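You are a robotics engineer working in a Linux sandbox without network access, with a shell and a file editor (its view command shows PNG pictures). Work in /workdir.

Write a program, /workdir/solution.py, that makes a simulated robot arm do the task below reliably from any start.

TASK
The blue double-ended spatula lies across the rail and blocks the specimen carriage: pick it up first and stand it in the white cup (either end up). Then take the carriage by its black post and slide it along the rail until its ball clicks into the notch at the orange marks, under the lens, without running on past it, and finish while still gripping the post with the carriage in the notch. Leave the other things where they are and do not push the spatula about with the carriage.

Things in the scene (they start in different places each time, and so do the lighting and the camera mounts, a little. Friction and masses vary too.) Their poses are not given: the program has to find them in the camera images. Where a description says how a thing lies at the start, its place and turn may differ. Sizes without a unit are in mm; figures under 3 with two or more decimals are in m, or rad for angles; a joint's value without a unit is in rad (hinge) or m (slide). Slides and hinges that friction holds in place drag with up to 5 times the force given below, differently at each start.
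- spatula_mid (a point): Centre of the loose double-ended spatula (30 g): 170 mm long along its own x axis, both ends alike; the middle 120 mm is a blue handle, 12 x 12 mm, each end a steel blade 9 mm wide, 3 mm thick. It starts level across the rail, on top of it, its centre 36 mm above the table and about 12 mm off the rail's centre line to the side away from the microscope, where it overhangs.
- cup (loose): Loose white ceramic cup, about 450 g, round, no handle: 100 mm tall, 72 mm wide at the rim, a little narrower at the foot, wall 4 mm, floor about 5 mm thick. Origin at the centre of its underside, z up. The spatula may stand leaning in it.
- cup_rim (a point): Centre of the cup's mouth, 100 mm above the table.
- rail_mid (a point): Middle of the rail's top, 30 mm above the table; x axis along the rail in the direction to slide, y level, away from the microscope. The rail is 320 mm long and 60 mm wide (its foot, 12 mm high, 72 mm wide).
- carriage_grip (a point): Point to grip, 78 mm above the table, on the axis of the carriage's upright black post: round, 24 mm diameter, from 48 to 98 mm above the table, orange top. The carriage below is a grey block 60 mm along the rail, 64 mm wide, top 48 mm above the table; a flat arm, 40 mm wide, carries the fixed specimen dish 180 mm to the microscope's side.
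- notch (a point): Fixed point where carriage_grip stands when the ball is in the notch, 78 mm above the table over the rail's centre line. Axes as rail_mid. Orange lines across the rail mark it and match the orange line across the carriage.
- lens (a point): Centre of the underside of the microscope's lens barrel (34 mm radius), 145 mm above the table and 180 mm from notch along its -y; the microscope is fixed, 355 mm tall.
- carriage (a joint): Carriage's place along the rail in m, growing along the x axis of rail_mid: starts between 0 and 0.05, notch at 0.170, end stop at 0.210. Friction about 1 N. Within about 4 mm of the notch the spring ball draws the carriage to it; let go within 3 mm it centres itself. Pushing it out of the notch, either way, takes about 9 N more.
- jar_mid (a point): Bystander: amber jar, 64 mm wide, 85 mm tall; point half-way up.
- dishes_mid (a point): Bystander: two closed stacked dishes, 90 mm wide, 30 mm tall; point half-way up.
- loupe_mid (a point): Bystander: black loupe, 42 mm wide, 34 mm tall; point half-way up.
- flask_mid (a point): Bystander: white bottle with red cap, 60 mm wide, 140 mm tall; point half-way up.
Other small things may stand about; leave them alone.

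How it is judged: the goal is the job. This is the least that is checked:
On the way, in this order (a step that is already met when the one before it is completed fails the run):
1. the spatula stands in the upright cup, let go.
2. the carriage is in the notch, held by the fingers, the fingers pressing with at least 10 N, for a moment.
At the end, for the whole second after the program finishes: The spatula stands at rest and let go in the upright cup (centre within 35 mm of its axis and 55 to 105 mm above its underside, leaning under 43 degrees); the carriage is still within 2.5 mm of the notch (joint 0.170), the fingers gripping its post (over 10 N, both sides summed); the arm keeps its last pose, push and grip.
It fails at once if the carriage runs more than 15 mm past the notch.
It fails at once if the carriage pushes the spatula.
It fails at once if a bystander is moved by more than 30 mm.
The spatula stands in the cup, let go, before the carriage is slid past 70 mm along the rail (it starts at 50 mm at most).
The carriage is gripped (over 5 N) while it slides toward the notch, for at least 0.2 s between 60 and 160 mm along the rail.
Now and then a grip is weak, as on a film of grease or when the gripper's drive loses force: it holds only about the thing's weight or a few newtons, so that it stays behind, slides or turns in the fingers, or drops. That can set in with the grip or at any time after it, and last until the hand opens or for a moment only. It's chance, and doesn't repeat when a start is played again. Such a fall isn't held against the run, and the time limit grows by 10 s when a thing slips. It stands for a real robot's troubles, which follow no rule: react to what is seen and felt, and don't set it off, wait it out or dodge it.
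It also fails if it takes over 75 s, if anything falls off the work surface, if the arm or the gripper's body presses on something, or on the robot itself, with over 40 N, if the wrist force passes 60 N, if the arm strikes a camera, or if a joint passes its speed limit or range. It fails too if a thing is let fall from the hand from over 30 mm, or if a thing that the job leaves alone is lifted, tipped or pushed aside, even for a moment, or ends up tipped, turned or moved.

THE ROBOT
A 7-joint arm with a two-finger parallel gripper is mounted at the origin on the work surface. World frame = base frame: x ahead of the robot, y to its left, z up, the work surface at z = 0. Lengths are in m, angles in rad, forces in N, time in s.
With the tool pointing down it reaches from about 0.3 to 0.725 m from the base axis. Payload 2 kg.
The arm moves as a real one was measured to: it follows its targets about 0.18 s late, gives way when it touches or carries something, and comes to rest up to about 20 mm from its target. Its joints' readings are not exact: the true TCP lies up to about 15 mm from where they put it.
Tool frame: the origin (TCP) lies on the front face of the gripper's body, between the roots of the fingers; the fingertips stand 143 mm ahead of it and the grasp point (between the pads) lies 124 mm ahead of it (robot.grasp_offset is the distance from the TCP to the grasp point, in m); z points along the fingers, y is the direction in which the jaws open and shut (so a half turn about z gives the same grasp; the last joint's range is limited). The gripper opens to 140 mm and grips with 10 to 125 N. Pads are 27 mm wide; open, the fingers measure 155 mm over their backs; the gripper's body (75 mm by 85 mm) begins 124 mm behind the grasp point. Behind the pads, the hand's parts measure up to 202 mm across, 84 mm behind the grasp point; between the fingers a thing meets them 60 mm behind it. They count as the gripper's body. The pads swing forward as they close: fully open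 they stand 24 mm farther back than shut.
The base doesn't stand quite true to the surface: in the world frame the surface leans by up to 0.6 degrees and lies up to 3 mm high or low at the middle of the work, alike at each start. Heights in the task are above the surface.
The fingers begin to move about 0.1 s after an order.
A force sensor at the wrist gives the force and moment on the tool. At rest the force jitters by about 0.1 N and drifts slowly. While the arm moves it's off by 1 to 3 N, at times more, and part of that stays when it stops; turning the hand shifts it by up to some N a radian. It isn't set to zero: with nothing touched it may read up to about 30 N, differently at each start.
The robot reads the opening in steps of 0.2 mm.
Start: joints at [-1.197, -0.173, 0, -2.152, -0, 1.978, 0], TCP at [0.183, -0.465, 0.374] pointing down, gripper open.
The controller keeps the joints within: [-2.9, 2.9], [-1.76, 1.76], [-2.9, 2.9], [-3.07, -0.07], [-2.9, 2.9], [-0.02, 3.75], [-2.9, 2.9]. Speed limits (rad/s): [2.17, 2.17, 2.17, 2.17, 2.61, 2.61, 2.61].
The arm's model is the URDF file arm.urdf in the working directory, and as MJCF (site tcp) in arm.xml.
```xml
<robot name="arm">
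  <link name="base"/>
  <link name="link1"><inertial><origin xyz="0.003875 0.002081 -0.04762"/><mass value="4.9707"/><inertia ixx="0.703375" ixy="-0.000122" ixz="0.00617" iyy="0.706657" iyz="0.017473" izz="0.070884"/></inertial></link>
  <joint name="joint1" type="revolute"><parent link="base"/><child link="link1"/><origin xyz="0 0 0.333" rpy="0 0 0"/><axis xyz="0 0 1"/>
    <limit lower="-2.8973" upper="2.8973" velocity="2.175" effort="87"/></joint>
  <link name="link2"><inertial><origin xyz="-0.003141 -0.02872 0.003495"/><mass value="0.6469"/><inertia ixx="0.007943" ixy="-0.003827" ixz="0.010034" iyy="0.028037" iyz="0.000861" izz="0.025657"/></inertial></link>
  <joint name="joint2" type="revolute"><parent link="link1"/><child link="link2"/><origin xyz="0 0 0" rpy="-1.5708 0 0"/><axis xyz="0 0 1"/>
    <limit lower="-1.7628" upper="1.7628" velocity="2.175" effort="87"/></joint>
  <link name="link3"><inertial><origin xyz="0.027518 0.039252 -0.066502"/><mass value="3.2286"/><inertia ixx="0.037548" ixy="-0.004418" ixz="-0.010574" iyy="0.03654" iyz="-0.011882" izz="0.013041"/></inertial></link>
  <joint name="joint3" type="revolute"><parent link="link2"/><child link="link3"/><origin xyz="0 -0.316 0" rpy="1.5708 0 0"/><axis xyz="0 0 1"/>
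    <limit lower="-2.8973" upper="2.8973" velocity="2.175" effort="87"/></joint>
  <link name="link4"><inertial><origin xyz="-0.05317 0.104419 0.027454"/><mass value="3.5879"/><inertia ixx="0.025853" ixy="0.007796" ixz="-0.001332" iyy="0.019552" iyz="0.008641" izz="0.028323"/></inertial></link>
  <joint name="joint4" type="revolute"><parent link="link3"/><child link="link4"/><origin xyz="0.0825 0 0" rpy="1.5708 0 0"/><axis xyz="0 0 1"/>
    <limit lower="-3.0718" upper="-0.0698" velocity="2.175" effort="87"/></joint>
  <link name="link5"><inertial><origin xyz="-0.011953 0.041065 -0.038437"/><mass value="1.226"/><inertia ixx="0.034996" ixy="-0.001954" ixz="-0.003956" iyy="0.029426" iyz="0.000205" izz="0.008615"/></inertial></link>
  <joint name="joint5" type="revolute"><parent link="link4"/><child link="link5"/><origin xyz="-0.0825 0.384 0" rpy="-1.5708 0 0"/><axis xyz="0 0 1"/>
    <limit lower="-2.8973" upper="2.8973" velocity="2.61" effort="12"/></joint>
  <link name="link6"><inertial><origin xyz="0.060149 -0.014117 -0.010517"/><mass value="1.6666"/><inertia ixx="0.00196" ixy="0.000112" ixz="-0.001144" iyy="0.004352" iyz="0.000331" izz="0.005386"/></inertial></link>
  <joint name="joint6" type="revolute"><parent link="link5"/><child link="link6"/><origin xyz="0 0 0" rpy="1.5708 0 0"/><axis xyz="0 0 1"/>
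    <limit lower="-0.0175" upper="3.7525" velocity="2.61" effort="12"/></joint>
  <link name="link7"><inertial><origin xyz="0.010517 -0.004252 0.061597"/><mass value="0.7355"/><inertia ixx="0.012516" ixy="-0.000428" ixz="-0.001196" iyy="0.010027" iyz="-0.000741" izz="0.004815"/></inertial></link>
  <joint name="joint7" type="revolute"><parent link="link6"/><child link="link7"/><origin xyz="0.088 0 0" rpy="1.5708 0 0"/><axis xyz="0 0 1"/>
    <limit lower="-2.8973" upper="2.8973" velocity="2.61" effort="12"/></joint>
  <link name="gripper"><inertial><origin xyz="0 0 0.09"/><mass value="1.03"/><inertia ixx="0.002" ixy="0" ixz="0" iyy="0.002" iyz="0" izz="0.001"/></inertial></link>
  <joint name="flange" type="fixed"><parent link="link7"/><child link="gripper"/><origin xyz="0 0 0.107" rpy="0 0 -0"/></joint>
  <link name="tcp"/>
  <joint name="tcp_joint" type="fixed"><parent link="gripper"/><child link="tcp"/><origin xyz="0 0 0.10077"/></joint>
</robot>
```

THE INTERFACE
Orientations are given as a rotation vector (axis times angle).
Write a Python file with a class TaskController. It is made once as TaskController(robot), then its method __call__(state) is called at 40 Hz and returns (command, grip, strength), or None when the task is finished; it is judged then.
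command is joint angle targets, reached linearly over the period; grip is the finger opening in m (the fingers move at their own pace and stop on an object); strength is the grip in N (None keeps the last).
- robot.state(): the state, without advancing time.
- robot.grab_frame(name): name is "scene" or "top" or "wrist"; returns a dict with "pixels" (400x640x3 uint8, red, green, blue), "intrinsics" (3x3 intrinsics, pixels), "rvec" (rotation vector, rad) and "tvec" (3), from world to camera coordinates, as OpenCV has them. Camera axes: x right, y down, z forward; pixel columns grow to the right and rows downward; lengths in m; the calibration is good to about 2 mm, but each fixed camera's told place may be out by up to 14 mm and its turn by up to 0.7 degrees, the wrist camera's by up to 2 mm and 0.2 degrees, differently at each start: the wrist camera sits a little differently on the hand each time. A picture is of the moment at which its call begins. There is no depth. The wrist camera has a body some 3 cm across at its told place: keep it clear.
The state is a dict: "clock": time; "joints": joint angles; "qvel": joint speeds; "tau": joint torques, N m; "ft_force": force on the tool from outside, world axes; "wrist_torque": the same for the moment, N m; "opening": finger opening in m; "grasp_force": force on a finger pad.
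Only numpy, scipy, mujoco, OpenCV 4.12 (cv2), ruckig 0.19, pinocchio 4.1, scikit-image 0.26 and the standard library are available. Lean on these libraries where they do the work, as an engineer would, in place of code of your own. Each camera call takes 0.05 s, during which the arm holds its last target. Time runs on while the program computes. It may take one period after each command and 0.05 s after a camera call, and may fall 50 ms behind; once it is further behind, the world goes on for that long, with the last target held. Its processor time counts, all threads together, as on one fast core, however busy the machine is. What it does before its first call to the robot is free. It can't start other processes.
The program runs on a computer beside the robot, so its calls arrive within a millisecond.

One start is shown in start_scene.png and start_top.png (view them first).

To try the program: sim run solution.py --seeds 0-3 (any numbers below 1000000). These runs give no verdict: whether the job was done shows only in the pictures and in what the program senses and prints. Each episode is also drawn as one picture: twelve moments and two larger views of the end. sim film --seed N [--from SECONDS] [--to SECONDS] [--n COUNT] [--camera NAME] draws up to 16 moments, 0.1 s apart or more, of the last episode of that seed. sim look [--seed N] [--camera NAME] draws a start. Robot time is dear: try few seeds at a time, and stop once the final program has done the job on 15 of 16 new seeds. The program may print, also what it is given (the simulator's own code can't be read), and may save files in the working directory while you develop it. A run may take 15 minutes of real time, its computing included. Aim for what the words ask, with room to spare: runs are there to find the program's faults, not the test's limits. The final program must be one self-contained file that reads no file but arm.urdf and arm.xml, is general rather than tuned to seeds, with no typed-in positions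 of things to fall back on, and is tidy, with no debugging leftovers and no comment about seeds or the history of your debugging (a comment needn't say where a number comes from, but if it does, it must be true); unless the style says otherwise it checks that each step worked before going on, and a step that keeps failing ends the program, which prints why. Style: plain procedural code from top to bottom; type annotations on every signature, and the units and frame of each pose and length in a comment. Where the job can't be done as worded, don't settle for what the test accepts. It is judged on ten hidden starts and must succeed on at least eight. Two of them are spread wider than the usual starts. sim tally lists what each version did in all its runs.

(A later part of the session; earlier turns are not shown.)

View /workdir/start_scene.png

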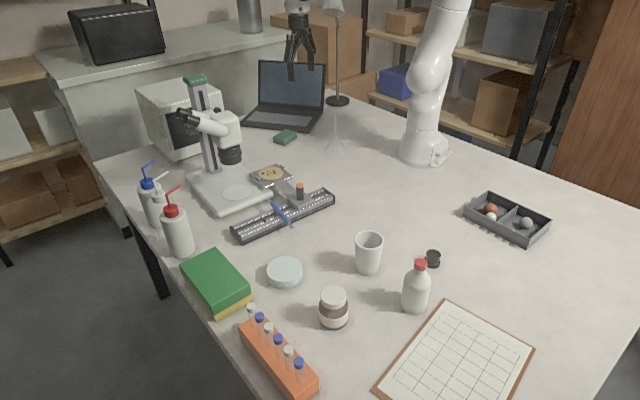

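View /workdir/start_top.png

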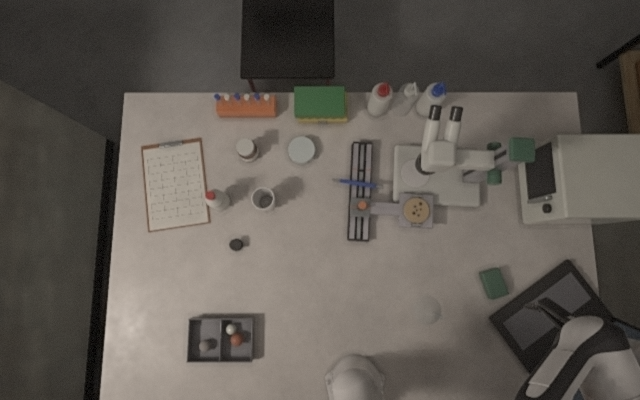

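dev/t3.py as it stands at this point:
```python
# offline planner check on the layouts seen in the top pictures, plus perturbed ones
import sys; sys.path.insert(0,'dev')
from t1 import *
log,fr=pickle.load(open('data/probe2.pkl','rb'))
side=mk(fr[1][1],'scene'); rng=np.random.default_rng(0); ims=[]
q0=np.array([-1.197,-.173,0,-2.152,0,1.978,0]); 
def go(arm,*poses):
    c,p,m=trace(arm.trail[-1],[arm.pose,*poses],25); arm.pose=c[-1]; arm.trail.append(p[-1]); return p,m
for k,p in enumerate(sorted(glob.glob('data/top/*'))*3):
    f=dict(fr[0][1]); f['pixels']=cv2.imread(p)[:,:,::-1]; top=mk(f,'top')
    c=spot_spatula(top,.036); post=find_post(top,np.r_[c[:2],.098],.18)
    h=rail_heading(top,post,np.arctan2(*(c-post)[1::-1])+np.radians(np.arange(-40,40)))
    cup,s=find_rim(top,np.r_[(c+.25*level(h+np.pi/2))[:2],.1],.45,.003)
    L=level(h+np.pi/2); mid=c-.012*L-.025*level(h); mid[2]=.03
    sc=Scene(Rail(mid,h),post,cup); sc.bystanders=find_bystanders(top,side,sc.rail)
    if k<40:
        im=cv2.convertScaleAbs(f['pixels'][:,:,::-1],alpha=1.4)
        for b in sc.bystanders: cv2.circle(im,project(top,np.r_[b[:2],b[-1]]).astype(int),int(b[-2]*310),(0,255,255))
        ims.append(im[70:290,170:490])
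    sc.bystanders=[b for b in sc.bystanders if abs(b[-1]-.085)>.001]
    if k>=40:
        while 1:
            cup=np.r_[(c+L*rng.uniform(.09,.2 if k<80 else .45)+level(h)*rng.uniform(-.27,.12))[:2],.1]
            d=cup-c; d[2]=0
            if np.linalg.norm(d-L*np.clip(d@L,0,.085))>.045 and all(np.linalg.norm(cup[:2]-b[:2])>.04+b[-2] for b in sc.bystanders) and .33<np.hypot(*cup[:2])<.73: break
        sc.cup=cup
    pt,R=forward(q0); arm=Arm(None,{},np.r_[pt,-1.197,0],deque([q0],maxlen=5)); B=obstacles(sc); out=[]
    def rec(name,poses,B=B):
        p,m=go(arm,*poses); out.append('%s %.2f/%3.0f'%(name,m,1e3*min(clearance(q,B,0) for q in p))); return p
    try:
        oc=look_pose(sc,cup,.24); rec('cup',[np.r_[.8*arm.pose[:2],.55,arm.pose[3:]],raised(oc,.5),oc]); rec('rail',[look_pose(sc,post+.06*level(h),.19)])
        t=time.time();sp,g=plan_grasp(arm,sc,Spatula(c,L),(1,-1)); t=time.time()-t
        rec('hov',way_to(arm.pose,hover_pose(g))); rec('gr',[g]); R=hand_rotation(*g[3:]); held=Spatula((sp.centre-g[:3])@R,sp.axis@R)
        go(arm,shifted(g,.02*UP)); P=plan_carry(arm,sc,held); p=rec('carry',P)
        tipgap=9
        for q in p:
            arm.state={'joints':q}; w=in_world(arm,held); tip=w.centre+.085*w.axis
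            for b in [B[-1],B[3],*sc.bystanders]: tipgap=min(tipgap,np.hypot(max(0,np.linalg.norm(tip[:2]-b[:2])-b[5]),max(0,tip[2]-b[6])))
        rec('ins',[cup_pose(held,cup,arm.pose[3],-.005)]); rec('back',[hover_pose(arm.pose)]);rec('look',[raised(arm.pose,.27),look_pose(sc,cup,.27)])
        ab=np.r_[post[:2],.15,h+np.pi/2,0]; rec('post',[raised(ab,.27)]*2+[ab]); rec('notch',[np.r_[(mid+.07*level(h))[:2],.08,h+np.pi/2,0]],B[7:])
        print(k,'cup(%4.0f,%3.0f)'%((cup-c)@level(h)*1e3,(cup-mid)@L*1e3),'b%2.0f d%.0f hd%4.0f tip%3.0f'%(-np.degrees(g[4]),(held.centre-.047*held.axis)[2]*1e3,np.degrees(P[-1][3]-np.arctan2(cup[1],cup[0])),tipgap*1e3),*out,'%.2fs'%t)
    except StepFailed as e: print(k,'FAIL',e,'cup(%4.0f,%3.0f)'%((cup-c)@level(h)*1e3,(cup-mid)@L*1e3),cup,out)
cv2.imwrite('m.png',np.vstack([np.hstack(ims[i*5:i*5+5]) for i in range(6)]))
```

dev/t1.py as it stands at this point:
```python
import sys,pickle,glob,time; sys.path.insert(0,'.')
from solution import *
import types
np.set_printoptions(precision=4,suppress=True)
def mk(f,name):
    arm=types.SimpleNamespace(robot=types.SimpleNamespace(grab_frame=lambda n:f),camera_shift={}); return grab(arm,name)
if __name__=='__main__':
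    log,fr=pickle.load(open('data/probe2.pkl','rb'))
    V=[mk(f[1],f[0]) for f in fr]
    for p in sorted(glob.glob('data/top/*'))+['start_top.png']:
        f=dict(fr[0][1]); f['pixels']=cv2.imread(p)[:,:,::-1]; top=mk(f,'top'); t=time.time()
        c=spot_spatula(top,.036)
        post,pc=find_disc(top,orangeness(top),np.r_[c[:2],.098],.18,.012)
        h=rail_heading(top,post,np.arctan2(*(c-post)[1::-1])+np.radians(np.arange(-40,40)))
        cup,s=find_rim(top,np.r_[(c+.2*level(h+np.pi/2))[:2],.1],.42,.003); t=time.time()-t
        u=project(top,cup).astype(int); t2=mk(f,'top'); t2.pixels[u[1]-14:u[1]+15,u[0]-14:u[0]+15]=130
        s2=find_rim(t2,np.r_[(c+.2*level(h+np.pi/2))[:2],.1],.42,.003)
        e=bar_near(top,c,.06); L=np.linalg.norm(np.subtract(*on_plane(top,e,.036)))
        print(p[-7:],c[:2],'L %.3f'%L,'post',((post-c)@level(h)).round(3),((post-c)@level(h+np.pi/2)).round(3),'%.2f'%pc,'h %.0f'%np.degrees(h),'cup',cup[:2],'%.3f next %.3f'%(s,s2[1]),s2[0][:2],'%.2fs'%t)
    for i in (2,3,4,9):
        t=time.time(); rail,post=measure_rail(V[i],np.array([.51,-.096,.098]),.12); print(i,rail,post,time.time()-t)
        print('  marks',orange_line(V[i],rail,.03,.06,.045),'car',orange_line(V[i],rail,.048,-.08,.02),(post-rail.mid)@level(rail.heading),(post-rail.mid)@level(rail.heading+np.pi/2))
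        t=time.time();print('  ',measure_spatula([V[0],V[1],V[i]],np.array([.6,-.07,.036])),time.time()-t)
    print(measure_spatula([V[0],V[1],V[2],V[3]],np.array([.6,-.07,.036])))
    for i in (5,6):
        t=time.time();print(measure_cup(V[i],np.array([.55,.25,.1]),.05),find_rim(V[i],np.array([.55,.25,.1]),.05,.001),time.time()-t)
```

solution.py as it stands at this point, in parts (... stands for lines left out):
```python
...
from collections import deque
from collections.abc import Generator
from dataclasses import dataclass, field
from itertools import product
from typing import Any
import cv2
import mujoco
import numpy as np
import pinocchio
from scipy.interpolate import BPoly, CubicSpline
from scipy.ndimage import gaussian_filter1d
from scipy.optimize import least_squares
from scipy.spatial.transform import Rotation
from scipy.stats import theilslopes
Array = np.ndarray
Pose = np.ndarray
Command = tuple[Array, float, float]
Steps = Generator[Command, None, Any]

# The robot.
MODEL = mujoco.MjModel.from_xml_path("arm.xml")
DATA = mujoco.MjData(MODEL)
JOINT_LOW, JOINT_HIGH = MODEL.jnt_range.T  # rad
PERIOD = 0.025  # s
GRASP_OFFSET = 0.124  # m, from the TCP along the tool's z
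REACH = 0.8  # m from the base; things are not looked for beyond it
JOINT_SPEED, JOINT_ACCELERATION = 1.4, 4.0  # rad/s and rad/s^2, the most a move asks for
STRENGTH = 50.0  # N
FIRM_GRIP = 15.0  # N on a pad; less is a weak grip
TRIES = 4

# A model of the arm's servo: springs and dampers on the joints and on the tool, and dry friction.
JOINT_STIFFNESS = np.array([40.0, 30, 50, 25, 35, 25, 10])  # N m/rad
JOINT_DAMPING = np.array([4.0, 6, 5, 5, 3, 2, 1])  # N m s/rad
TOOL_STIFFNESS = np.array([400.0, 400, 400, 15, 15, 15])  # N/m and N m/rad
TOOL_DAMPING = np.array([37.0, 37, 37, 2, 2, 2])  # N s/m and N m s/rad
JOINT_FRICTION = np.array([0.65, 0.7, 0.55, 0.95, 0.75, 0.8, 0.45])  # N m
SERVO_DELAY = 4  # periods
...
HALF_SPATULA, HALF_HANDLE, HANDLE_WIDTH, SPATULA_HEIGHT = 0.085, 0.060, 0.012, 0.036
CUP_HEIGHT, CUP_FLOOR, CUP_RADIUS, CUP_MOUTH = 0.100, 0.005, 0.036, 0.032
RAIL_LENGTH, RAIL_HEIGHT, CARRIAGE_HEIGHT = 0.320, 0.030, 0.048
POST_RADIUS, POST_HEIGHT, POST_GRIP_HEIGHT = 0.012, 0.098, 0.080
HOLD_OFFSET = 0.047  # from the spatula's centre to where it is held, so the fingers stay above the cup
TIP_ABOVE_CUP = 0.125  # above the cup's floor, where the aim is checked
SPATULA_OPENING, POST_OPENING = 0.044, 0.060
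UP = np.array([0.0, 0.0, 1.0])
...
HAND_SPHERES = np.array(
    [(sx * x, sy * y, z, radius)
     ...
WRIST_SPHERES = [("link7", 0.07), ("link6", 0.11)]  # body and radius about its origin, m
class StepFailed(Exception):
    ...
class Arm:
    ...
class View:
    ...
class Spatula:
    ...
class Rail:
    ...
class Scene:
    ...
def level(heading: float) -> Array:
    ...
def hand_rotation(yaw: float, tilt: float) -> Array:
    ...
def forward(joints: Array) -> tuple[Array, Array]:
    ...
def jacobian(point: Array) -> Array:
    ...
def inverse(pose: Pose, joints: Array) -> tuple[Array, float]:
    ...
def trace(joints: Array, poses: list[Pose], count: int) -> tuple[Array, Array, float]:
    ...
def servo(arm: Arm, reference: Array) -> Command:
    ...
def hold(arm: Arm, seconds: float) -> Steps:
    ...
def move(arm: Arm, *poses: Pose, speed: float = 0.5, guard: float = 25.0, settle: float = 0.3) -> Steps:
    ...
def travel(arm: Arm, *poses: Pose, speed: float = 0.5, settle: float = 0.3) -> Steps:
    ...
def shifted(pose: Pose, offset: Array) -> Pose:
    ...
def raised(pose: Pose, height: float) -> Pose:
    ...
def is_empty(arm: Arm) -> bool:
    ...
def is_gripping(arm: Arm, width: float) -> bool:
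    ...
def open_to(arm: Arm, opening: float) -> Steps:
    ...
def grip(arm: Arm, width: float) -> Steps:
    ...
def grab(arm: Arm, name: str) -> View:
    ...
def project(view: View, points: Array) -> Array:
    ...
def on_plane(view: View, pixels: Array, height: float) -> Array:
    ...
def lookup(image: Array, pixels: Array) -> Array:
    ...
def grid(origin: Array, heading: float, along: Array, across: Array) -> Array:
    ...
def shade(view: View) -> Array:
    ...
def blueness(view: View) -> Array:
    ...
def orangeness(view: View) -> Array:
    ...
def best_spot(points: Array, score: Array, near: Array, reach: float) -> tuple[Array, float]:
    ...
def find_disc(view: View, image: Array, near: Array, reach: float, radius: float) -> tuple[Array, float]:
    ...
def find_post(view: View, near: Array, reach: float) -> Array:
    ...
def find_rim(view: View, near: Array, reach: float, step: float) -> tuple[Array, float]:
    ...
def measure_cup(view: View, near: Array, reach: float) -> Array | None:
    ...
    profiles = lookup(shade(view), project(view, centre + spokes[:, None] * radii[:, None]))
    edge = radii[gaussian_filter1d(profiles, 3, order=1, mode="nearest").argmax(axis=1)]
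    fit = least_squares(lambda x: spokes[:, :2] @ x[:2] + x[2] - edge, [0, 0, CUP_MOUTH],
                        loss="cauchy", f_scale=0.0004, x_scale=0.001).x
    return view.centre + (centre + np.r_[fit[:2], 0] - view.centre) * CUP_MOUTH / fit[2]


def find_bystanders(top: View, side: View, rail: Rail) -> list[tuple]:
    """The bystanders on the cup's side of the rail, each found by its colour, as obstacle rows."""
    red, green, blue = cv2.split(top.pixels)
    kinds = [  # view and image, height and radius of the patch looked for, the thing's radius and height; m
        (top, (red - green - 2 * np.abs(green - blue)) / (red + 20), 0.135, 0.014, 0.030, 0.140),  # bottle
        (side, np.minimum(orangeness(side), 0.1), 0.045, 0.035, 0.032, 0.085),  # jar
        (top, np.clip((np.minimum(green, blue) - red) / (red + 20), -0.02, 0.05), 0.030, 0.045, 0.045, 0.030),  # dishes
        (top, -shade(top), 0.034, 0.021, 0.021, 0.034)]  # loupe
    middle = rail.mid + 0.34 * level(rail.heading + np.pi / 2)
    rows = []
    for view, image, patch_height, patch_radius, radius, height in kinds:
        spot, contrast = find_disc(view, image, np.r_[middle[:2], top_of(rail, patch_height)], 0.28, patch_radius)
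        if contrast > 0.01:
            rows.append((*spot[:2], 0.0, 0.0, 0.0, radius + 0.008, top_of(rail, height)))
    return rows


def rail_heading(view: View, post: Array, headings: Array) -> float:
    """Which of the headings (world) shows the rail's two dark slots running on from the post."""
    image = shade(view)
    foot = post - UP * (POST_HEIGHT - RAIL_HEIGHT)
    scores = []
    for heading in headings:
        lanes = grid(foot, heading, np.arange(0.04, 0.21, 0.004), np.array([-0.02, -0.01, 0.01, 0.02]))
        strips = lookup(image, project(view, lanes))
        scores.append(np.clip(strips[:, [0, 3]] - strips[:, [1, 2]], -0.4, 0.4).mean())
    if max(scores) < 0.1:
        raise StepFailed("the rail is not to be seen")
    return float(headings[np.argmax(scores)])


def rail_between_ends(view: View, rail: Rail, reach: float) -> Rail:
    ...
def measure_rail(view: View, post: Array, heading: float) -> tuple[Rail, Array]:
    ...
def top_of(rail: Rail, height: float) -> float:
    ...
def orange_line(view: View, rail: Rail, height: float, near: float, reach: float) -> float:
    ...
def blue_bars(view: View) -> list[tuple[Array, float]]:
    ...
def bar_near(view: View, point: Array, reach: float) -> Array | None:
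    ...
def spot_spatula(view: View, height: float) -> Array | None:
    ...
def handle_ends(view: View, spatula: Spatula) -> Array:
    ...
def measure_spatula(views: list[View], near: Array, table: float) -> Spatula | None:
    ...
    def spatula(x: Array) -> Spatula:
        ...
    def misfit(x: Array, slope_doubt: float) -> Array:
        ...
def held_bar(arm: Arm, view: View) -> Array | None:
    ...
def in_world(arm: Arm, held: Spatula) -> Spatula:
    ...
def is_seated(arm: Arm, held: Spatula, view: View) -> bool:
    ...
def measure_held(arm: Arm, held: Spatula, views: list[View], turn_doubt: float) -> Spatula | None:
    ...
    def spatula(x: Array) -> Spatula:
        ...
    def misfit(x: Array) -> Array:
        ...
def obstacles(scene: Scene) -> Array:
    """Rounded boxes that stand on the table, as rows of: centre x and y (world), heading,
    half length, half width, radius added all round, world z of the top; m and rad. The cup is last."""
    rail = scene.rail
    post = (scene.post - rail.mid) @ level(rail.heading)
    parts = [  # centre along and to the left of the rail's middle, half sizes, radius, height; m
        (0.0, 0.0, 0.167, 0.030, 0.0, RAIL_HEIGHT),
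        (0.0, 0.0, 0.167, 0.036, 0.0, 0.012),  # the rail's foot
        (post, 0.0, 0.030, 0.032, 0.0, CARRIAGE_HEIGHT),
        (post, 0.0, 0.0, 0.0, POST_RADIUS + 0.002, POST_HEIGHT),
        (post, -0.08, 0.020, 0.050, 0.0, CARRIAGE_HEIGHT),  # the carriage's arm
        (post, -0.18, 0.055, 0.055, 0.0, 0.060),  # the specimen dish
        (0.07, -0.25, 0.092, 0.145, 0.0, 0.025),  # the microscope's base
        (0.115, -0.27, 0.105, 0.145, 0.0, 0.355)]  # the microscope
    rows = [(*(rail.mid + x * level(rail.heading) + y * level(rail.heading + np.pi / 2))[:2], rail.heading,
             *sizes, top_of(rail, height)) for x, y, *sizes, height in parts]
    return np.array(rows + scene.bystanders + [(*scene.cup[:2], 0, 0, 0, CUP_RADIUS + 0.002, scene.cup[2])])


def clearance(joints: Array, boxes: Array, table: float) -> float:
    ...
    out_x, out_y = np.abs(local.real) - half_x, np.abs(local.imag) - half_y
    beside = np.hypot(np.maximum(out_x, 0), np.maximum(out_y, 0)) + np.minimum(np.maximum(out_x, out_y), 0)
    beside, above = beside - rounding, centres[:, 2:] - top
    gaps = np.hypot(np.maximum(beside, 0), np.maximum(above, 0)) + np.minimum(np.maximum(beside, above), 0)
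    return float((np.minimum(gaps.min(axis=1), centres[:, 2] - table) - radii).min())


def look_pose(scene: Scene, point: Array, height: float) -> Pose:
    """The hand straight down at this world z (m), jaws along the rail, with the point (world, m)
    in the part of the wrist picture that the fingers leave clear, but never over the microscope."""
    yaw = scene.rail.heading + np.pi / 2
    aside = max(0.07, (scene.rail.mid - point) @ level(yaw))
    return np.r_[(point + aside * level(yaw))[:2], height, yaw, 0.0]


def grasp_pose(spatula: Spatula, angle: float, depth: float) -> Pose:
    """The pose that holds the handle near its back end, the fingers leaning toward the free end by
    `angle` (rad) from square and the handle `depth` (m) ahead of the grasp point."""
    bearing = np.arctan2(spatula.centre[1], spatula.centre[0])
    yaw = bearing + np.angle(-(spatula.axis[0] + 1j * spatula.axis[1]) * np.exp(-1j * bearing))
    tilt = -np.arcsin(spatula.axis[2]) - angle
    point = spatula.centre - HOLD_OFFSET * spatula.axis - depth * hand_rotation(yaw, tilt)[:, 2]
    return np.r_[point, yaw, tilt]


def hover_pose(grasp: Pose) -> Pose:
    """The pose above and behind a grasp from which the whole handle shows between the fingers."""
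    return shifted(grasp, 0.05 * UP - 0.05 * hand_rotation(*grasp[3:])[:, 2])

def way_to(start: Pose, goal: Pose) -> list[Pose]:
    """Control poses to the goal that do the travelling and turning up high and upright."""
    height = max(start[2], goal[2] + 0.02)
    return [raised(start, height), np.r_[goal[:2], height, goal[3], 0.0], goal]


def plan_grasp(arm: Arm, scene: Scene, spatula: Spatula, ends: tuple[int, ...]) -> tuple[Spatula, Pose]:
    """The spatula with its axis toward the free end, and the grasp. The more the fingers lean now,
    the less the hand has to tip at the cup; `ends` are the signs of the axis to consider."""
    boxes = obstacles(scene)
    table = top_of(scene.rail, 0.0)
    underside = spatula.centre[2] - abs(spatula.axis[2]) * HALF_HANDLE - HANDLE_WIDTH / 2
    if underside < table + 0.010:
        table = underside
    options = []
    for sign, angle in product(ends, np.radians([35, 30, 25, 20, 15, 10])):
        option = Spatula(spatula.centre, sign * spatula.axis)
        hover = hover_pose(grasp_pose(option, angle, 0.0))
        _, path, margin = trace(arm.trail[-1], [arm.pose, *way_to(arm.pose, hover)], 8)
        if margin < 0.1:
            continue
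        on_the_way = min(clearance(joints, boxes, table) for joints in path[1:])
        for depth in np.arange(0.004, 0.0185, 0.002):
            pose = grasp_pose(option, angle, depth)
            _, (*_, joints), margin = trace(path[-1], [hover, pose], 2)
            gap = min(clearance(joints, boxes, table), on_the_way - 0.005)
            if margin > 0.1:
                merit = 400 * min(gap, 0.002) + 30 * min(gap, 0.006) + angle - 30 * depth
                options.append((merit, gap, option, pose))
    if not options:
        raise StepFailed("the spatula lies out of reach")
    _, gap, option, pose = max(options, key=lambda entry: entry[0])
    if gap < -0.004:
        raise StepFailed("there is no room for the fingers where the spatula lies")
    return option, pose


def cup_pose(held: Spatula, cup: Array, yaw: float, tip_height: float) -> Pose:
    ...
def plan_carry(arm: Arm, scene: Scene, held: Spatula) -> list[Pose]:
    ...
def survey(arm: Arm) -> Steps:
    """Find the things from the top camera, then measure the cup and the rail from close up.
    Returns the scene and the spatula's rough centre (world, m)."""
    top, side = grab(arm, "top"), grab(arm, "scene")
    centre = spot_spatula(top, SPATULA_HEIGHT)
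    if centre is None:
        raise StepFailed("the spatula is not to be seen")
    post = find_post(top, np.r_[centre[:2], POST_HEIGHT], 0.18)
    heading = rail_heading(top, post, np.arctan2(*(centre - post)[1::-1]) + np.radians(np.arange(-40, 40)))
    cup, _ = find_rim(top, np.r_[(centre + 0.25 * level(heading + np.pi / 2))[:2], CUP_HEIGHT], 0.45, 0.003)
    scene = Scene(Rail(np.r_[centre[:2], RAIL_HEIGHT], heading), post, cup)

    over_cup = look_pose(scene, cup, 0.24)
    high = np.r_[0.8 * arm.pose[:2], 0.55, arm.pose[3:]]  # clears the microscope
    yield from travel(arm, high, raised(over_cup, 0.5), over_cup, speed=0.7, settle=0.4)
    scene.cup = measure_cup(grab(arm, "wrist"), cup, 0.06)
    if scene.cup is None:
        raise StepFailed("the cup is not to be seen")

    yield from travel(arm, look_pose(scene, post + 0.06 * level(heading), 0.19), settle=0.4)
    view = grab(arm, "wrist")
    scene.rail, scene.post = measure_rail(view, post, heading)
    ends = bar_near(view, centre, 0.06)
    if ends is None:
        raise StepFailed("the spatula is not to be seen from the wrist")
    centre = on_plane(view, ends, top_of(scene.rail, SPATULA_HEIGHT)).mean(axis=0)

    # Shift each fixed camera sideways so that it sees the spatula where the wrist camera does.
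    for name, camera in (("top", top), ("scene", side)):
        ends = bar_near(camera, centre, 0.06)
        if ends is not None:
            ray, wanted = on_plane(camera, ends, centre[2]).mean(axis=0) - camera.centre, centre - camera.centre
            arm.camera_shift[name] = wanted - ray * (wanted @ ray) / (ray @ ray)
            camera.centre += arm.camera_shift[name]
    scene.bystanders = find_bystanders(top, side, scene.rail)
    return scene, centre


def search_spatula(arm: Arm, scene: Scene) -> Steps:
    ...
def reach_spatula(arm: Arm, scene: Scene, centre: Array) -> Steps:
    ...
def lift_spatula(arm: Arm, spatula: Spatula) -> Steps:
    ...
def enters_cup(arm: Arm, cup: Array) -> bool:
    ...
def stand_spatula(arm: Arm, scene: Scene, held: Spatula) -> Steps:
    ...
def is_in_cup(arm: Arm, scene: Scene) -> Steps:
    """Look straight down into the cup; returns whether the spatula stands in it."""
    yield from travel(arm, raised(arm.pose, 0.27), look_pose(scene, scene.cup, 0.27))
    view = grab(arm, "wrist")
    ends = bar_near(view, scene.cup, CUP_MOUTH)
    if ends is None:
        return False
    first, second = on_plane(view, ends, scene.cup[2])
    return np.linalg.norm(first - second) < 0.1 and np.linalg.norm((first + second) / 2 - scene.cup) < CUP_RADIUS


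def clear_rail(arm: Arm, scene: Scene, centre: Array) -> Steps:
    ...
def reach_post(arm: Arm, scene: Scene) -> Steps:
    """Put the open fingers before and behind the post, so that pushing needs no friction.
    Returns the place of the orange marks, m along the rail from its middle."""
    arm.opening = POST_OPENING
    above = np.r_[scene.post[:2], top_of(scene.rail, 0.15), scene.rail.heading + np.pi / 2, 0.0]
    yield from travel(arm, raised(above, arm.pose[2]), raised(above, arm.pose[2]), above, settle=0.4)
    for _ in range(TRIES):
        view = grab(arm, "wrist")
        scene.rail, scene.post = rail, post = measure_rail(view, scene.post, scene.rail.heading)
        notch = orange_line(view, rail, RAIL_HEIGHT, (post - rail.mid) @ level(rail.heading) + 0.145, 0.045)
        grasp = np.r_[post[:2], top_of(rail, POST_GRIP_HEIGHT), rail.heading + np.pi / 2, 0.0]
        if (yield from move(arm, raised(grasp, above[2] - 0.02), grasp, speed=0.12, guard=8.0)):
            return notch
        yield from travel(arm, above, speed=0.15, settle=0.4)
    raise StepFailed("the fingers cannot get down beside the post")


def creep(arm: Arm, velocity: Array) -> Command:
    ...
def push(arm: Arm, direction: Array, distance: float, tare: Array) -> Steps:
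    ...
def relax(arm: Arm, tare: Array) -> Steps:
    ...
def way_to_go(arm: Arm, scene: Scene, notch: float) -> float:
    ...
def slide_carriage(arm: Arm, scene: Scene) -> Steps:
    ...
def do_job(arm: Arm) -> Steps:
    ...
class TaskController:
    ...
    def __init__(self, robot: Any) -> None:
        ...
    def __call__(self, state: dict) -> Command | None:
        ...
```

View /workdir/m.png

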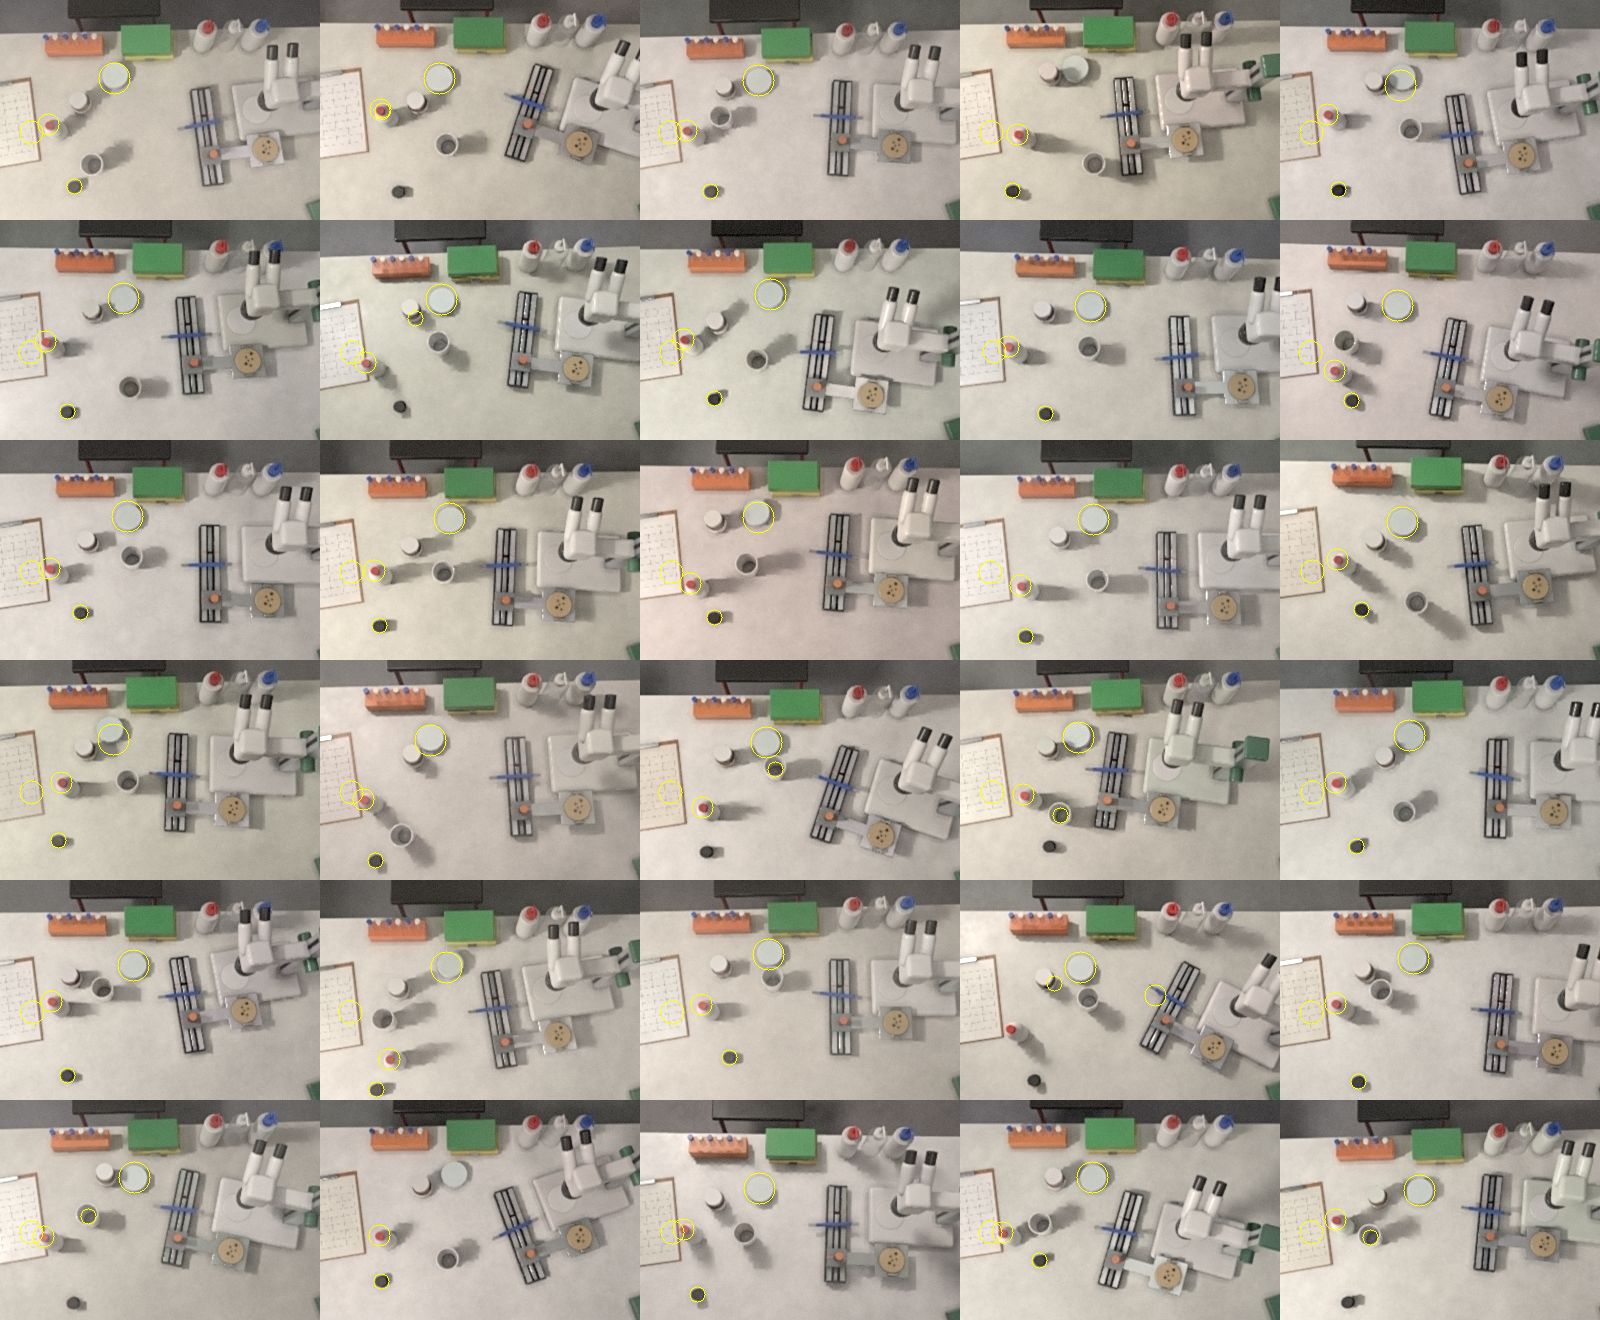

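```bash
cd /workdir; python - <<'E'
s=open('solution.py').read()
def rep(a,b):
    global s
    assert s.count(a)==1,(s.count(a),a); s=s.replace(a,b)
def between(a,b,new):
    global s
    i=s.index(a); j=s.index(b,i) if b else len(s); s=s[:i]+new+s[j:]
between('def find_bystanders','def rail_heading','''def find_bystanders(top: View, side: View, rail: Rail) -> list[tuple]:
    """The bystanders on the cup's side of the rail, each told by its colour, as obstacle rows."""
    red, green, blue = cv2.split(top.pixels)
    scarlet = red > 1.35 * np.maximum(green, blue)
    pale_blue = np.minimum(green, blue) > 1.025 * red
    black = shade(top) < np.percentile(shade(top), 75) - 0.8
    red, green, blue = cv2.split(side.pixels)
    amber = (red > 1.15 * green) & (red < 1.6 * green) & (shade(side) < np.percentile(shade(side), 75) - 0.35)
    kinds = [  # view, mask, least contrast; height and radius of the patch, and of the thing, m
        (top, scarlet, 0.3, 0.135, 0.014, 0.140, 0.030),  # bottle
        (side, amber, 0.15, 0.040, 0.045, 0.085, 0.032),  # jar
        (top, pale_blue, 0.4, 0.030, 0.045, 0.030, 0.045),  # dishes
        (top, black, 0.5, 0.034, 0.021, 0.034, 0.021)]  # loupe
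    middle = (rail.mid + 0.42 * level(rail.heading + np.pi / 2))[:2]
    rows = []
    for view, mask, least, patch_height, patch_radius, height, radius in kinds:
        near = np.r_[middle, top_of(rail, patch_height)]
        spot, contrast = find_disc(view, mask.astype(np.float32), near, 0.36, patch_radius)
        if contrast > least:
            rows.append((*spot[:2], 0.0, 0.0, 0.0, radius + 0.008, top_of(rail, height)))
    return rows


''')
rep("        (0.115, -0.27, 0.105, 0.145, 0.0, 0.355)]  # the microscope","        (0.115, -0.27, 0.105, 0.145, 0.0, 0.310),  # its head\n        (0.07, -0.35, 0.060, 0.065, 0.0, 0.355)]  # its column")
between('def look_pose','def grasp_pose','''def look_pose(scene: Scene, point: Array, height: float) -> Pose:
    """The hand straight down at this world z (m), within easy reach and off the microscope, with the
    point (world, m) in the part of the wrist picture that the fingers leave clear."""
    bearing = np.arctan2(point[1], point[0])
    place = level(bearing) * np.clip(np.hypot(*point[:2]), 0.35, 0.65) + 0.07 * level(bearing + np.pi / 2)
    left = level(scene.rail.heading + np.pi / 2)
    place += left * max(0.0, (scene.rail.mid - place) @ left)
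    return np.r_[place[:2], height, bearing + np.pi / 2, 0.0]


def rail_pose(rail: Rail, point: Array, height: float) -> Pose:
    """The hand straight down over a point (world, m), this high (m) above the table, with its jaws
    along the rail and its camera on the microscope's side."""
    return np.r_[point[:2], top_of(rail, height), rail.heading + np.pi / 2, 0.0]


''')
rep("return [raised(start, height), np.r_[goal[:2], height, goal[3], 0.0], goal]","return [np.r_[pose[:2], height, pose[3], 0.0] for pose in (start, goal)] + [goal]")
rep("[35, 30, 25, 20, 15, 10]","[35, 30, 25, 20, 15, 10, 5]")
rep("    yield from travel(arm, look_pose(scene, post + 0.06 * level(heading), 0.19), settle=0.4)\n","    beside_rail = post + 0.06 * level(heading) + 0.07 * level(heading + np.pi / 2)\n    yield from travel(arm, rail_pose(scene.rail, beside_rail, 0.19), settle=0.4)\n")
rep("travel(arm, raised(arm.pose, 0.27), look_pose(scene, scene.cup, 0.27))","travel(arm, *way_to(arm.pose, look_pose(scene, scene.cup, 0.26)))")
rep("above = np.r_[scene.post[:2], top_of(scene.rail, 0.15), scene.rail.heading + np.pi / 2, 0.0]","above = rail_pose(scene.rail, scene.post, 0.15)")
rep("travel(arm, raised(above, arm.pose[2]), raised(above, arm.pose[2]), above, settle=0.4)","travel(arm, *way_to(arm.pose, above), settle=0.4)")
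rep("grasp = np.r_[post[:2], top_of(rail, POST_GRIP_HEIGHT), rail.heading + np.pi / 2, 0.0]","grasp = rail_pose(rail, post, POST_GRIP_HEIGHT)")
open('solution.py','w').write(s)
t=open('dev/t3.py').read()
t=t.replace("look_pose(sc,post+.06*level(h),.19)","rail_pose(sc.rail,post+.06*level(h)+.07*L,.19)").replace("[raised(arm.pose,.27),look_pose(sc,cup,.27)]","way_to(arm.pose,look_pose(sc,cup,.26))").replace("[raised(ab,.27)]*2+[ab]","way_to(arm.pose,ab)")
t=t.replace("p,m=go(arm,*poses); out","p,m=go(arm,*poses); ST.setdefault(name,[]).append((m,min(clearance(q,B,0) for q in p),k)); out").replace("ims=[]","ims=[];ST={}")
t=t.replace("        print(k,'cup(","        if tipgap<.02 or g[4]>-.3: print(k,'cup(")
t+="for n,v in ST.items(): v=np.array(v); print(n,'margin',v[v[:,0].argmin()],'gap',v[v[:,1].argmin()])\n"
t+='''
ims=[]
for i in range(1,8):
    f=dict(fr[1][1]); f['pixels']=cv2.imread(f'pics/look_{i}.png')[:,:,::-1]; v=mk(f,'scene'); im=f['pixels'][:,:,::-1].copy()
    for b in find_bystanders(top,v,Rail(np.array([.56,-.03,.03]),0.)):
        if abs(b[-1]-.085)<.001:
            for z in(0,.085): cv2.polylines(im,[project(v,np.array([np.r_[b[:2],z]+.032*level(a) for a in np.linspace(0,6.3,20)])).astype(np.int32)],True,(0,255,255))
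    ims.append(im[180:380,200:500])
cv2.imwrite('p.png',np.vstack([np.hstack(ims[:4]),np.hstack(ims[3:])]))
'''
open('dev/t3.py','w').write(t)
E
python dev/t3.py
```

View /workdir/m.png

View /workdir/p.png

```text
57 cup(  77,145) b15 d4 hd -45 tip 30 cup 0.92/125 rail 0.95/ 90 hov 0.95/ 45 gr 0.88/  5 carry 0.59/ 14 ins 0.55/ 10 back 0.55/ 10 look 0.55/ 83 post 0.69/ 35 notch 0.69/ 25 0.06s
61 cup(  41,152) b15 d4 hd  45 tip 30 cup 0.92/123 rail 0.88/ 86 hov 0.88/ 37 gr 0.70/  6 carry 0.67/ 15 ins 0.43/ 10 back 0.43/ 10 look 0.59/ 60 post 0.64/ 35 notch 0.64/ 25 0.07s
64 cup( -44,112) b 5 d14 hd-105 tip  7 cup 0.92/123 rail 0.88/ 71 hov 0.88/ 17 gr 0.67/  2 carry 0.52/ 11 ins 0.38/ 14 back 0.38/ 14 look 0.49/ 80 post 0.63/ 35 notch 0.63/ 25 0.07s
73 cup( -60,131) b 5 d10 hd  75 tip 30 cup 0.87/123 rail 0.84/ 71 hov 0.82/ 36 gr 0.59/  2 carry 0.49/  8 ins 0.25/ 13 back 0.25/ 13 look 0.35/ 66 post 0.66/ 34 notch 0.66/ 25 0.08s
90 cup(  51,118) b 5 d14 hd -90 tip 15 cup 0.92/123 rail 0.92/ 84 hov 0.92/ 17 gr 0.71/  2 carry 0.69/ 11 ins 0.54/ 14 back 0.54/ 14 look 0.64/ 80 post 0.68/ 35 notch 0.68/ 24 0.10s
98 cup(  -9,153) b15 d4 hd -45 tip 30 cup 0.92/ 90 rail 1.03/ 77 hov 1.03/ 39 gr 1.03/  8 carry 0.59/ 14 ins 0.54/  8 back 0.54/  8 look 0.54/ 70 post 0.84/ 34 notch 0.84/ 25 0.08s
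111 cup( -44,135) b 5 d4 hd -45 tip 30 cup 0.92/123 rail 1.08/ 74 hov 1.08/ 31 gr 0.90/  3 carry 0.51/  8 ins 0.34/ 11 back 0.34/ 11 look 0.45/ 77 post 0.88/ 35 notch 0.88/ 24 0.12s
cup margin [ 0.4954  0.1228 44.    ] gap [0.9186 0.081  9.    ]
rail margin [ 0.4954  0.0898 44.    ] gap [ 0.9271  0.0632 89.    ]
hov margin [  0.3882   0.0896 114.    ] gap [ 0.9204  0.0173 90.    ]
gr margin [  0.3882   0.0099 114.    ] gap [ 0.7053  0.0021 90.    ]
carry margin [  0.3817   0.0231 108.    ] gap [  0.5148   0.0076 111.    ]
ins margin [ 0.2511  0.013  73.    ] gap [ 0.5455  0.0041 58.    ]
back margin [ 0.2511  0.013  73.    ] gap [ 0.5455  0.0041 58.    ]
look margin [  0.2861   0.0957 108.    ] gap [ 0.5648  0.0561 68.    ]
post margin [ 0.5215  0.0349 78.    ] gap [ 0.8261  0.0343 83.    ]
notch margin [ 0.5263  0.025  38.    ] gap [  0.8781   0.0237 111.    ]
```

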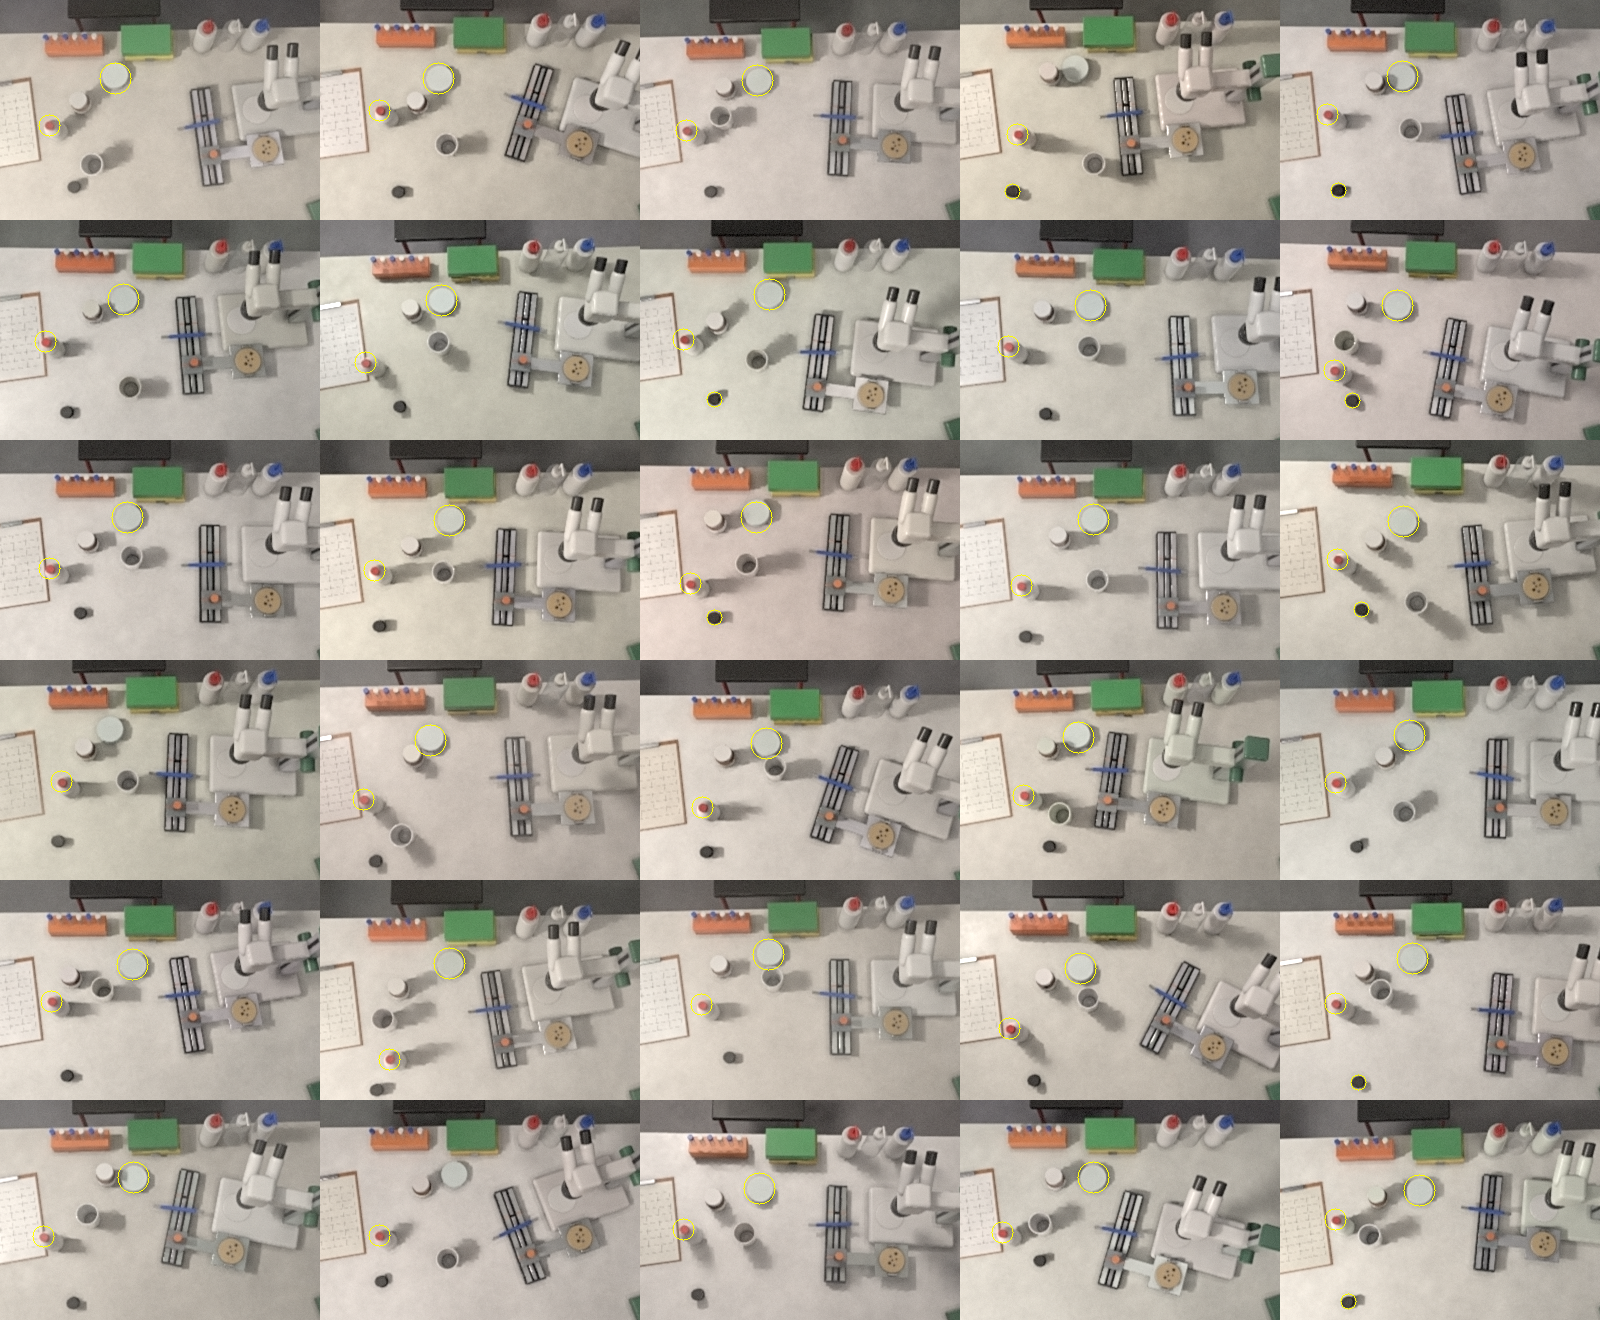

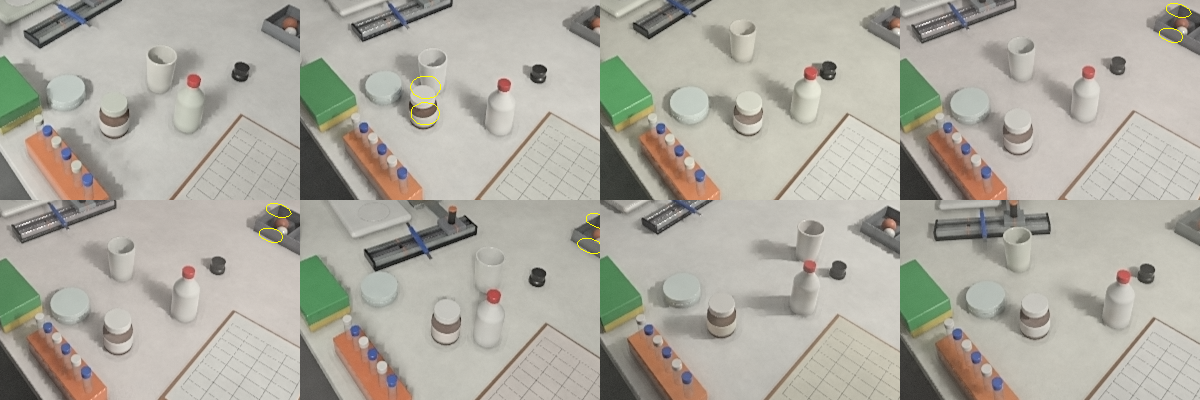

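```bash
cd /workdir; python - <<'E'
s=open('solution.py').read()
def rep(a,b):
    global s
    assert s.count(a)==1,(s.count(a),a); s=s.replace(a,b)
rep('''    black = shade(top) < np.percentile(shade(top), 75) - 0.8
    red, green, blue = cv2.split(side.pixels)
    amber = (red > 1.15 * green) & (red < 1.6 * green) & (shade(side) < np.percentile(shade(side), 75) - 0.35)
''','''    red, green, blue = cv2.split(side.pixels)
    darkness = np.percentile(shade(side), 75) - shade(side)
    amber = (red > 1.1 * green) & (red < 1.35 * green) & (darkness > 0.35)
    black = (red < 1.1 * green) & (darkness > 0.7)
''')
rep("(side, amber, 0.15, 0.040, 0.045, 0.085, 0.032)","(side, amber, 0.25, 0.040, 0.036, 0.085, 0.032)")
rep("(top, black, 0.5, 0.034, 0.021, 0.034, 0.021)","(side, black, 0.5, 0.017, 0.028, 0.034, 0.021)")
rep("REACH = 0.8 ","REACH = 0.83 ")
open('solution.py','w').write(s)
t=open('dev/t3.py').read()
t=t.replace("if abs(b[-1]-.085)<.001:\n            for z in(0,.085)","if abs(b[-1]-.085)<.001 or abs(b[-1]-.034)<.001:\n            for z in(0,b[-1])").replace("+.032*level(a)","+(b[-2]-.008)*level(a)").replace("'data/top/*'))*3","'data/top/*'))")
open('dev/t3.py','w').write(t)
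E
python dev/t3.py | tail -3; python dev/t1.py 2>&1 | head -41 | awk '{print $(NF-5),$(NF-3)}' | sort | sed -n '1,3p'
```

View /workdir/p.png

```text
look margin [ 0.2928  0.0957 34.    ] gap [0.6436 0.0715 4.    ]
post margin [ 0.5263  0.0349 38.    ] gap [0.8261 0.0343 3.    ]
notch margin [ 0.5263  0.025  38.    ] gap [ 0.8781  0.0237 31.    ]
0.248 0.080
0.249 0.086
0.253 0.107
```

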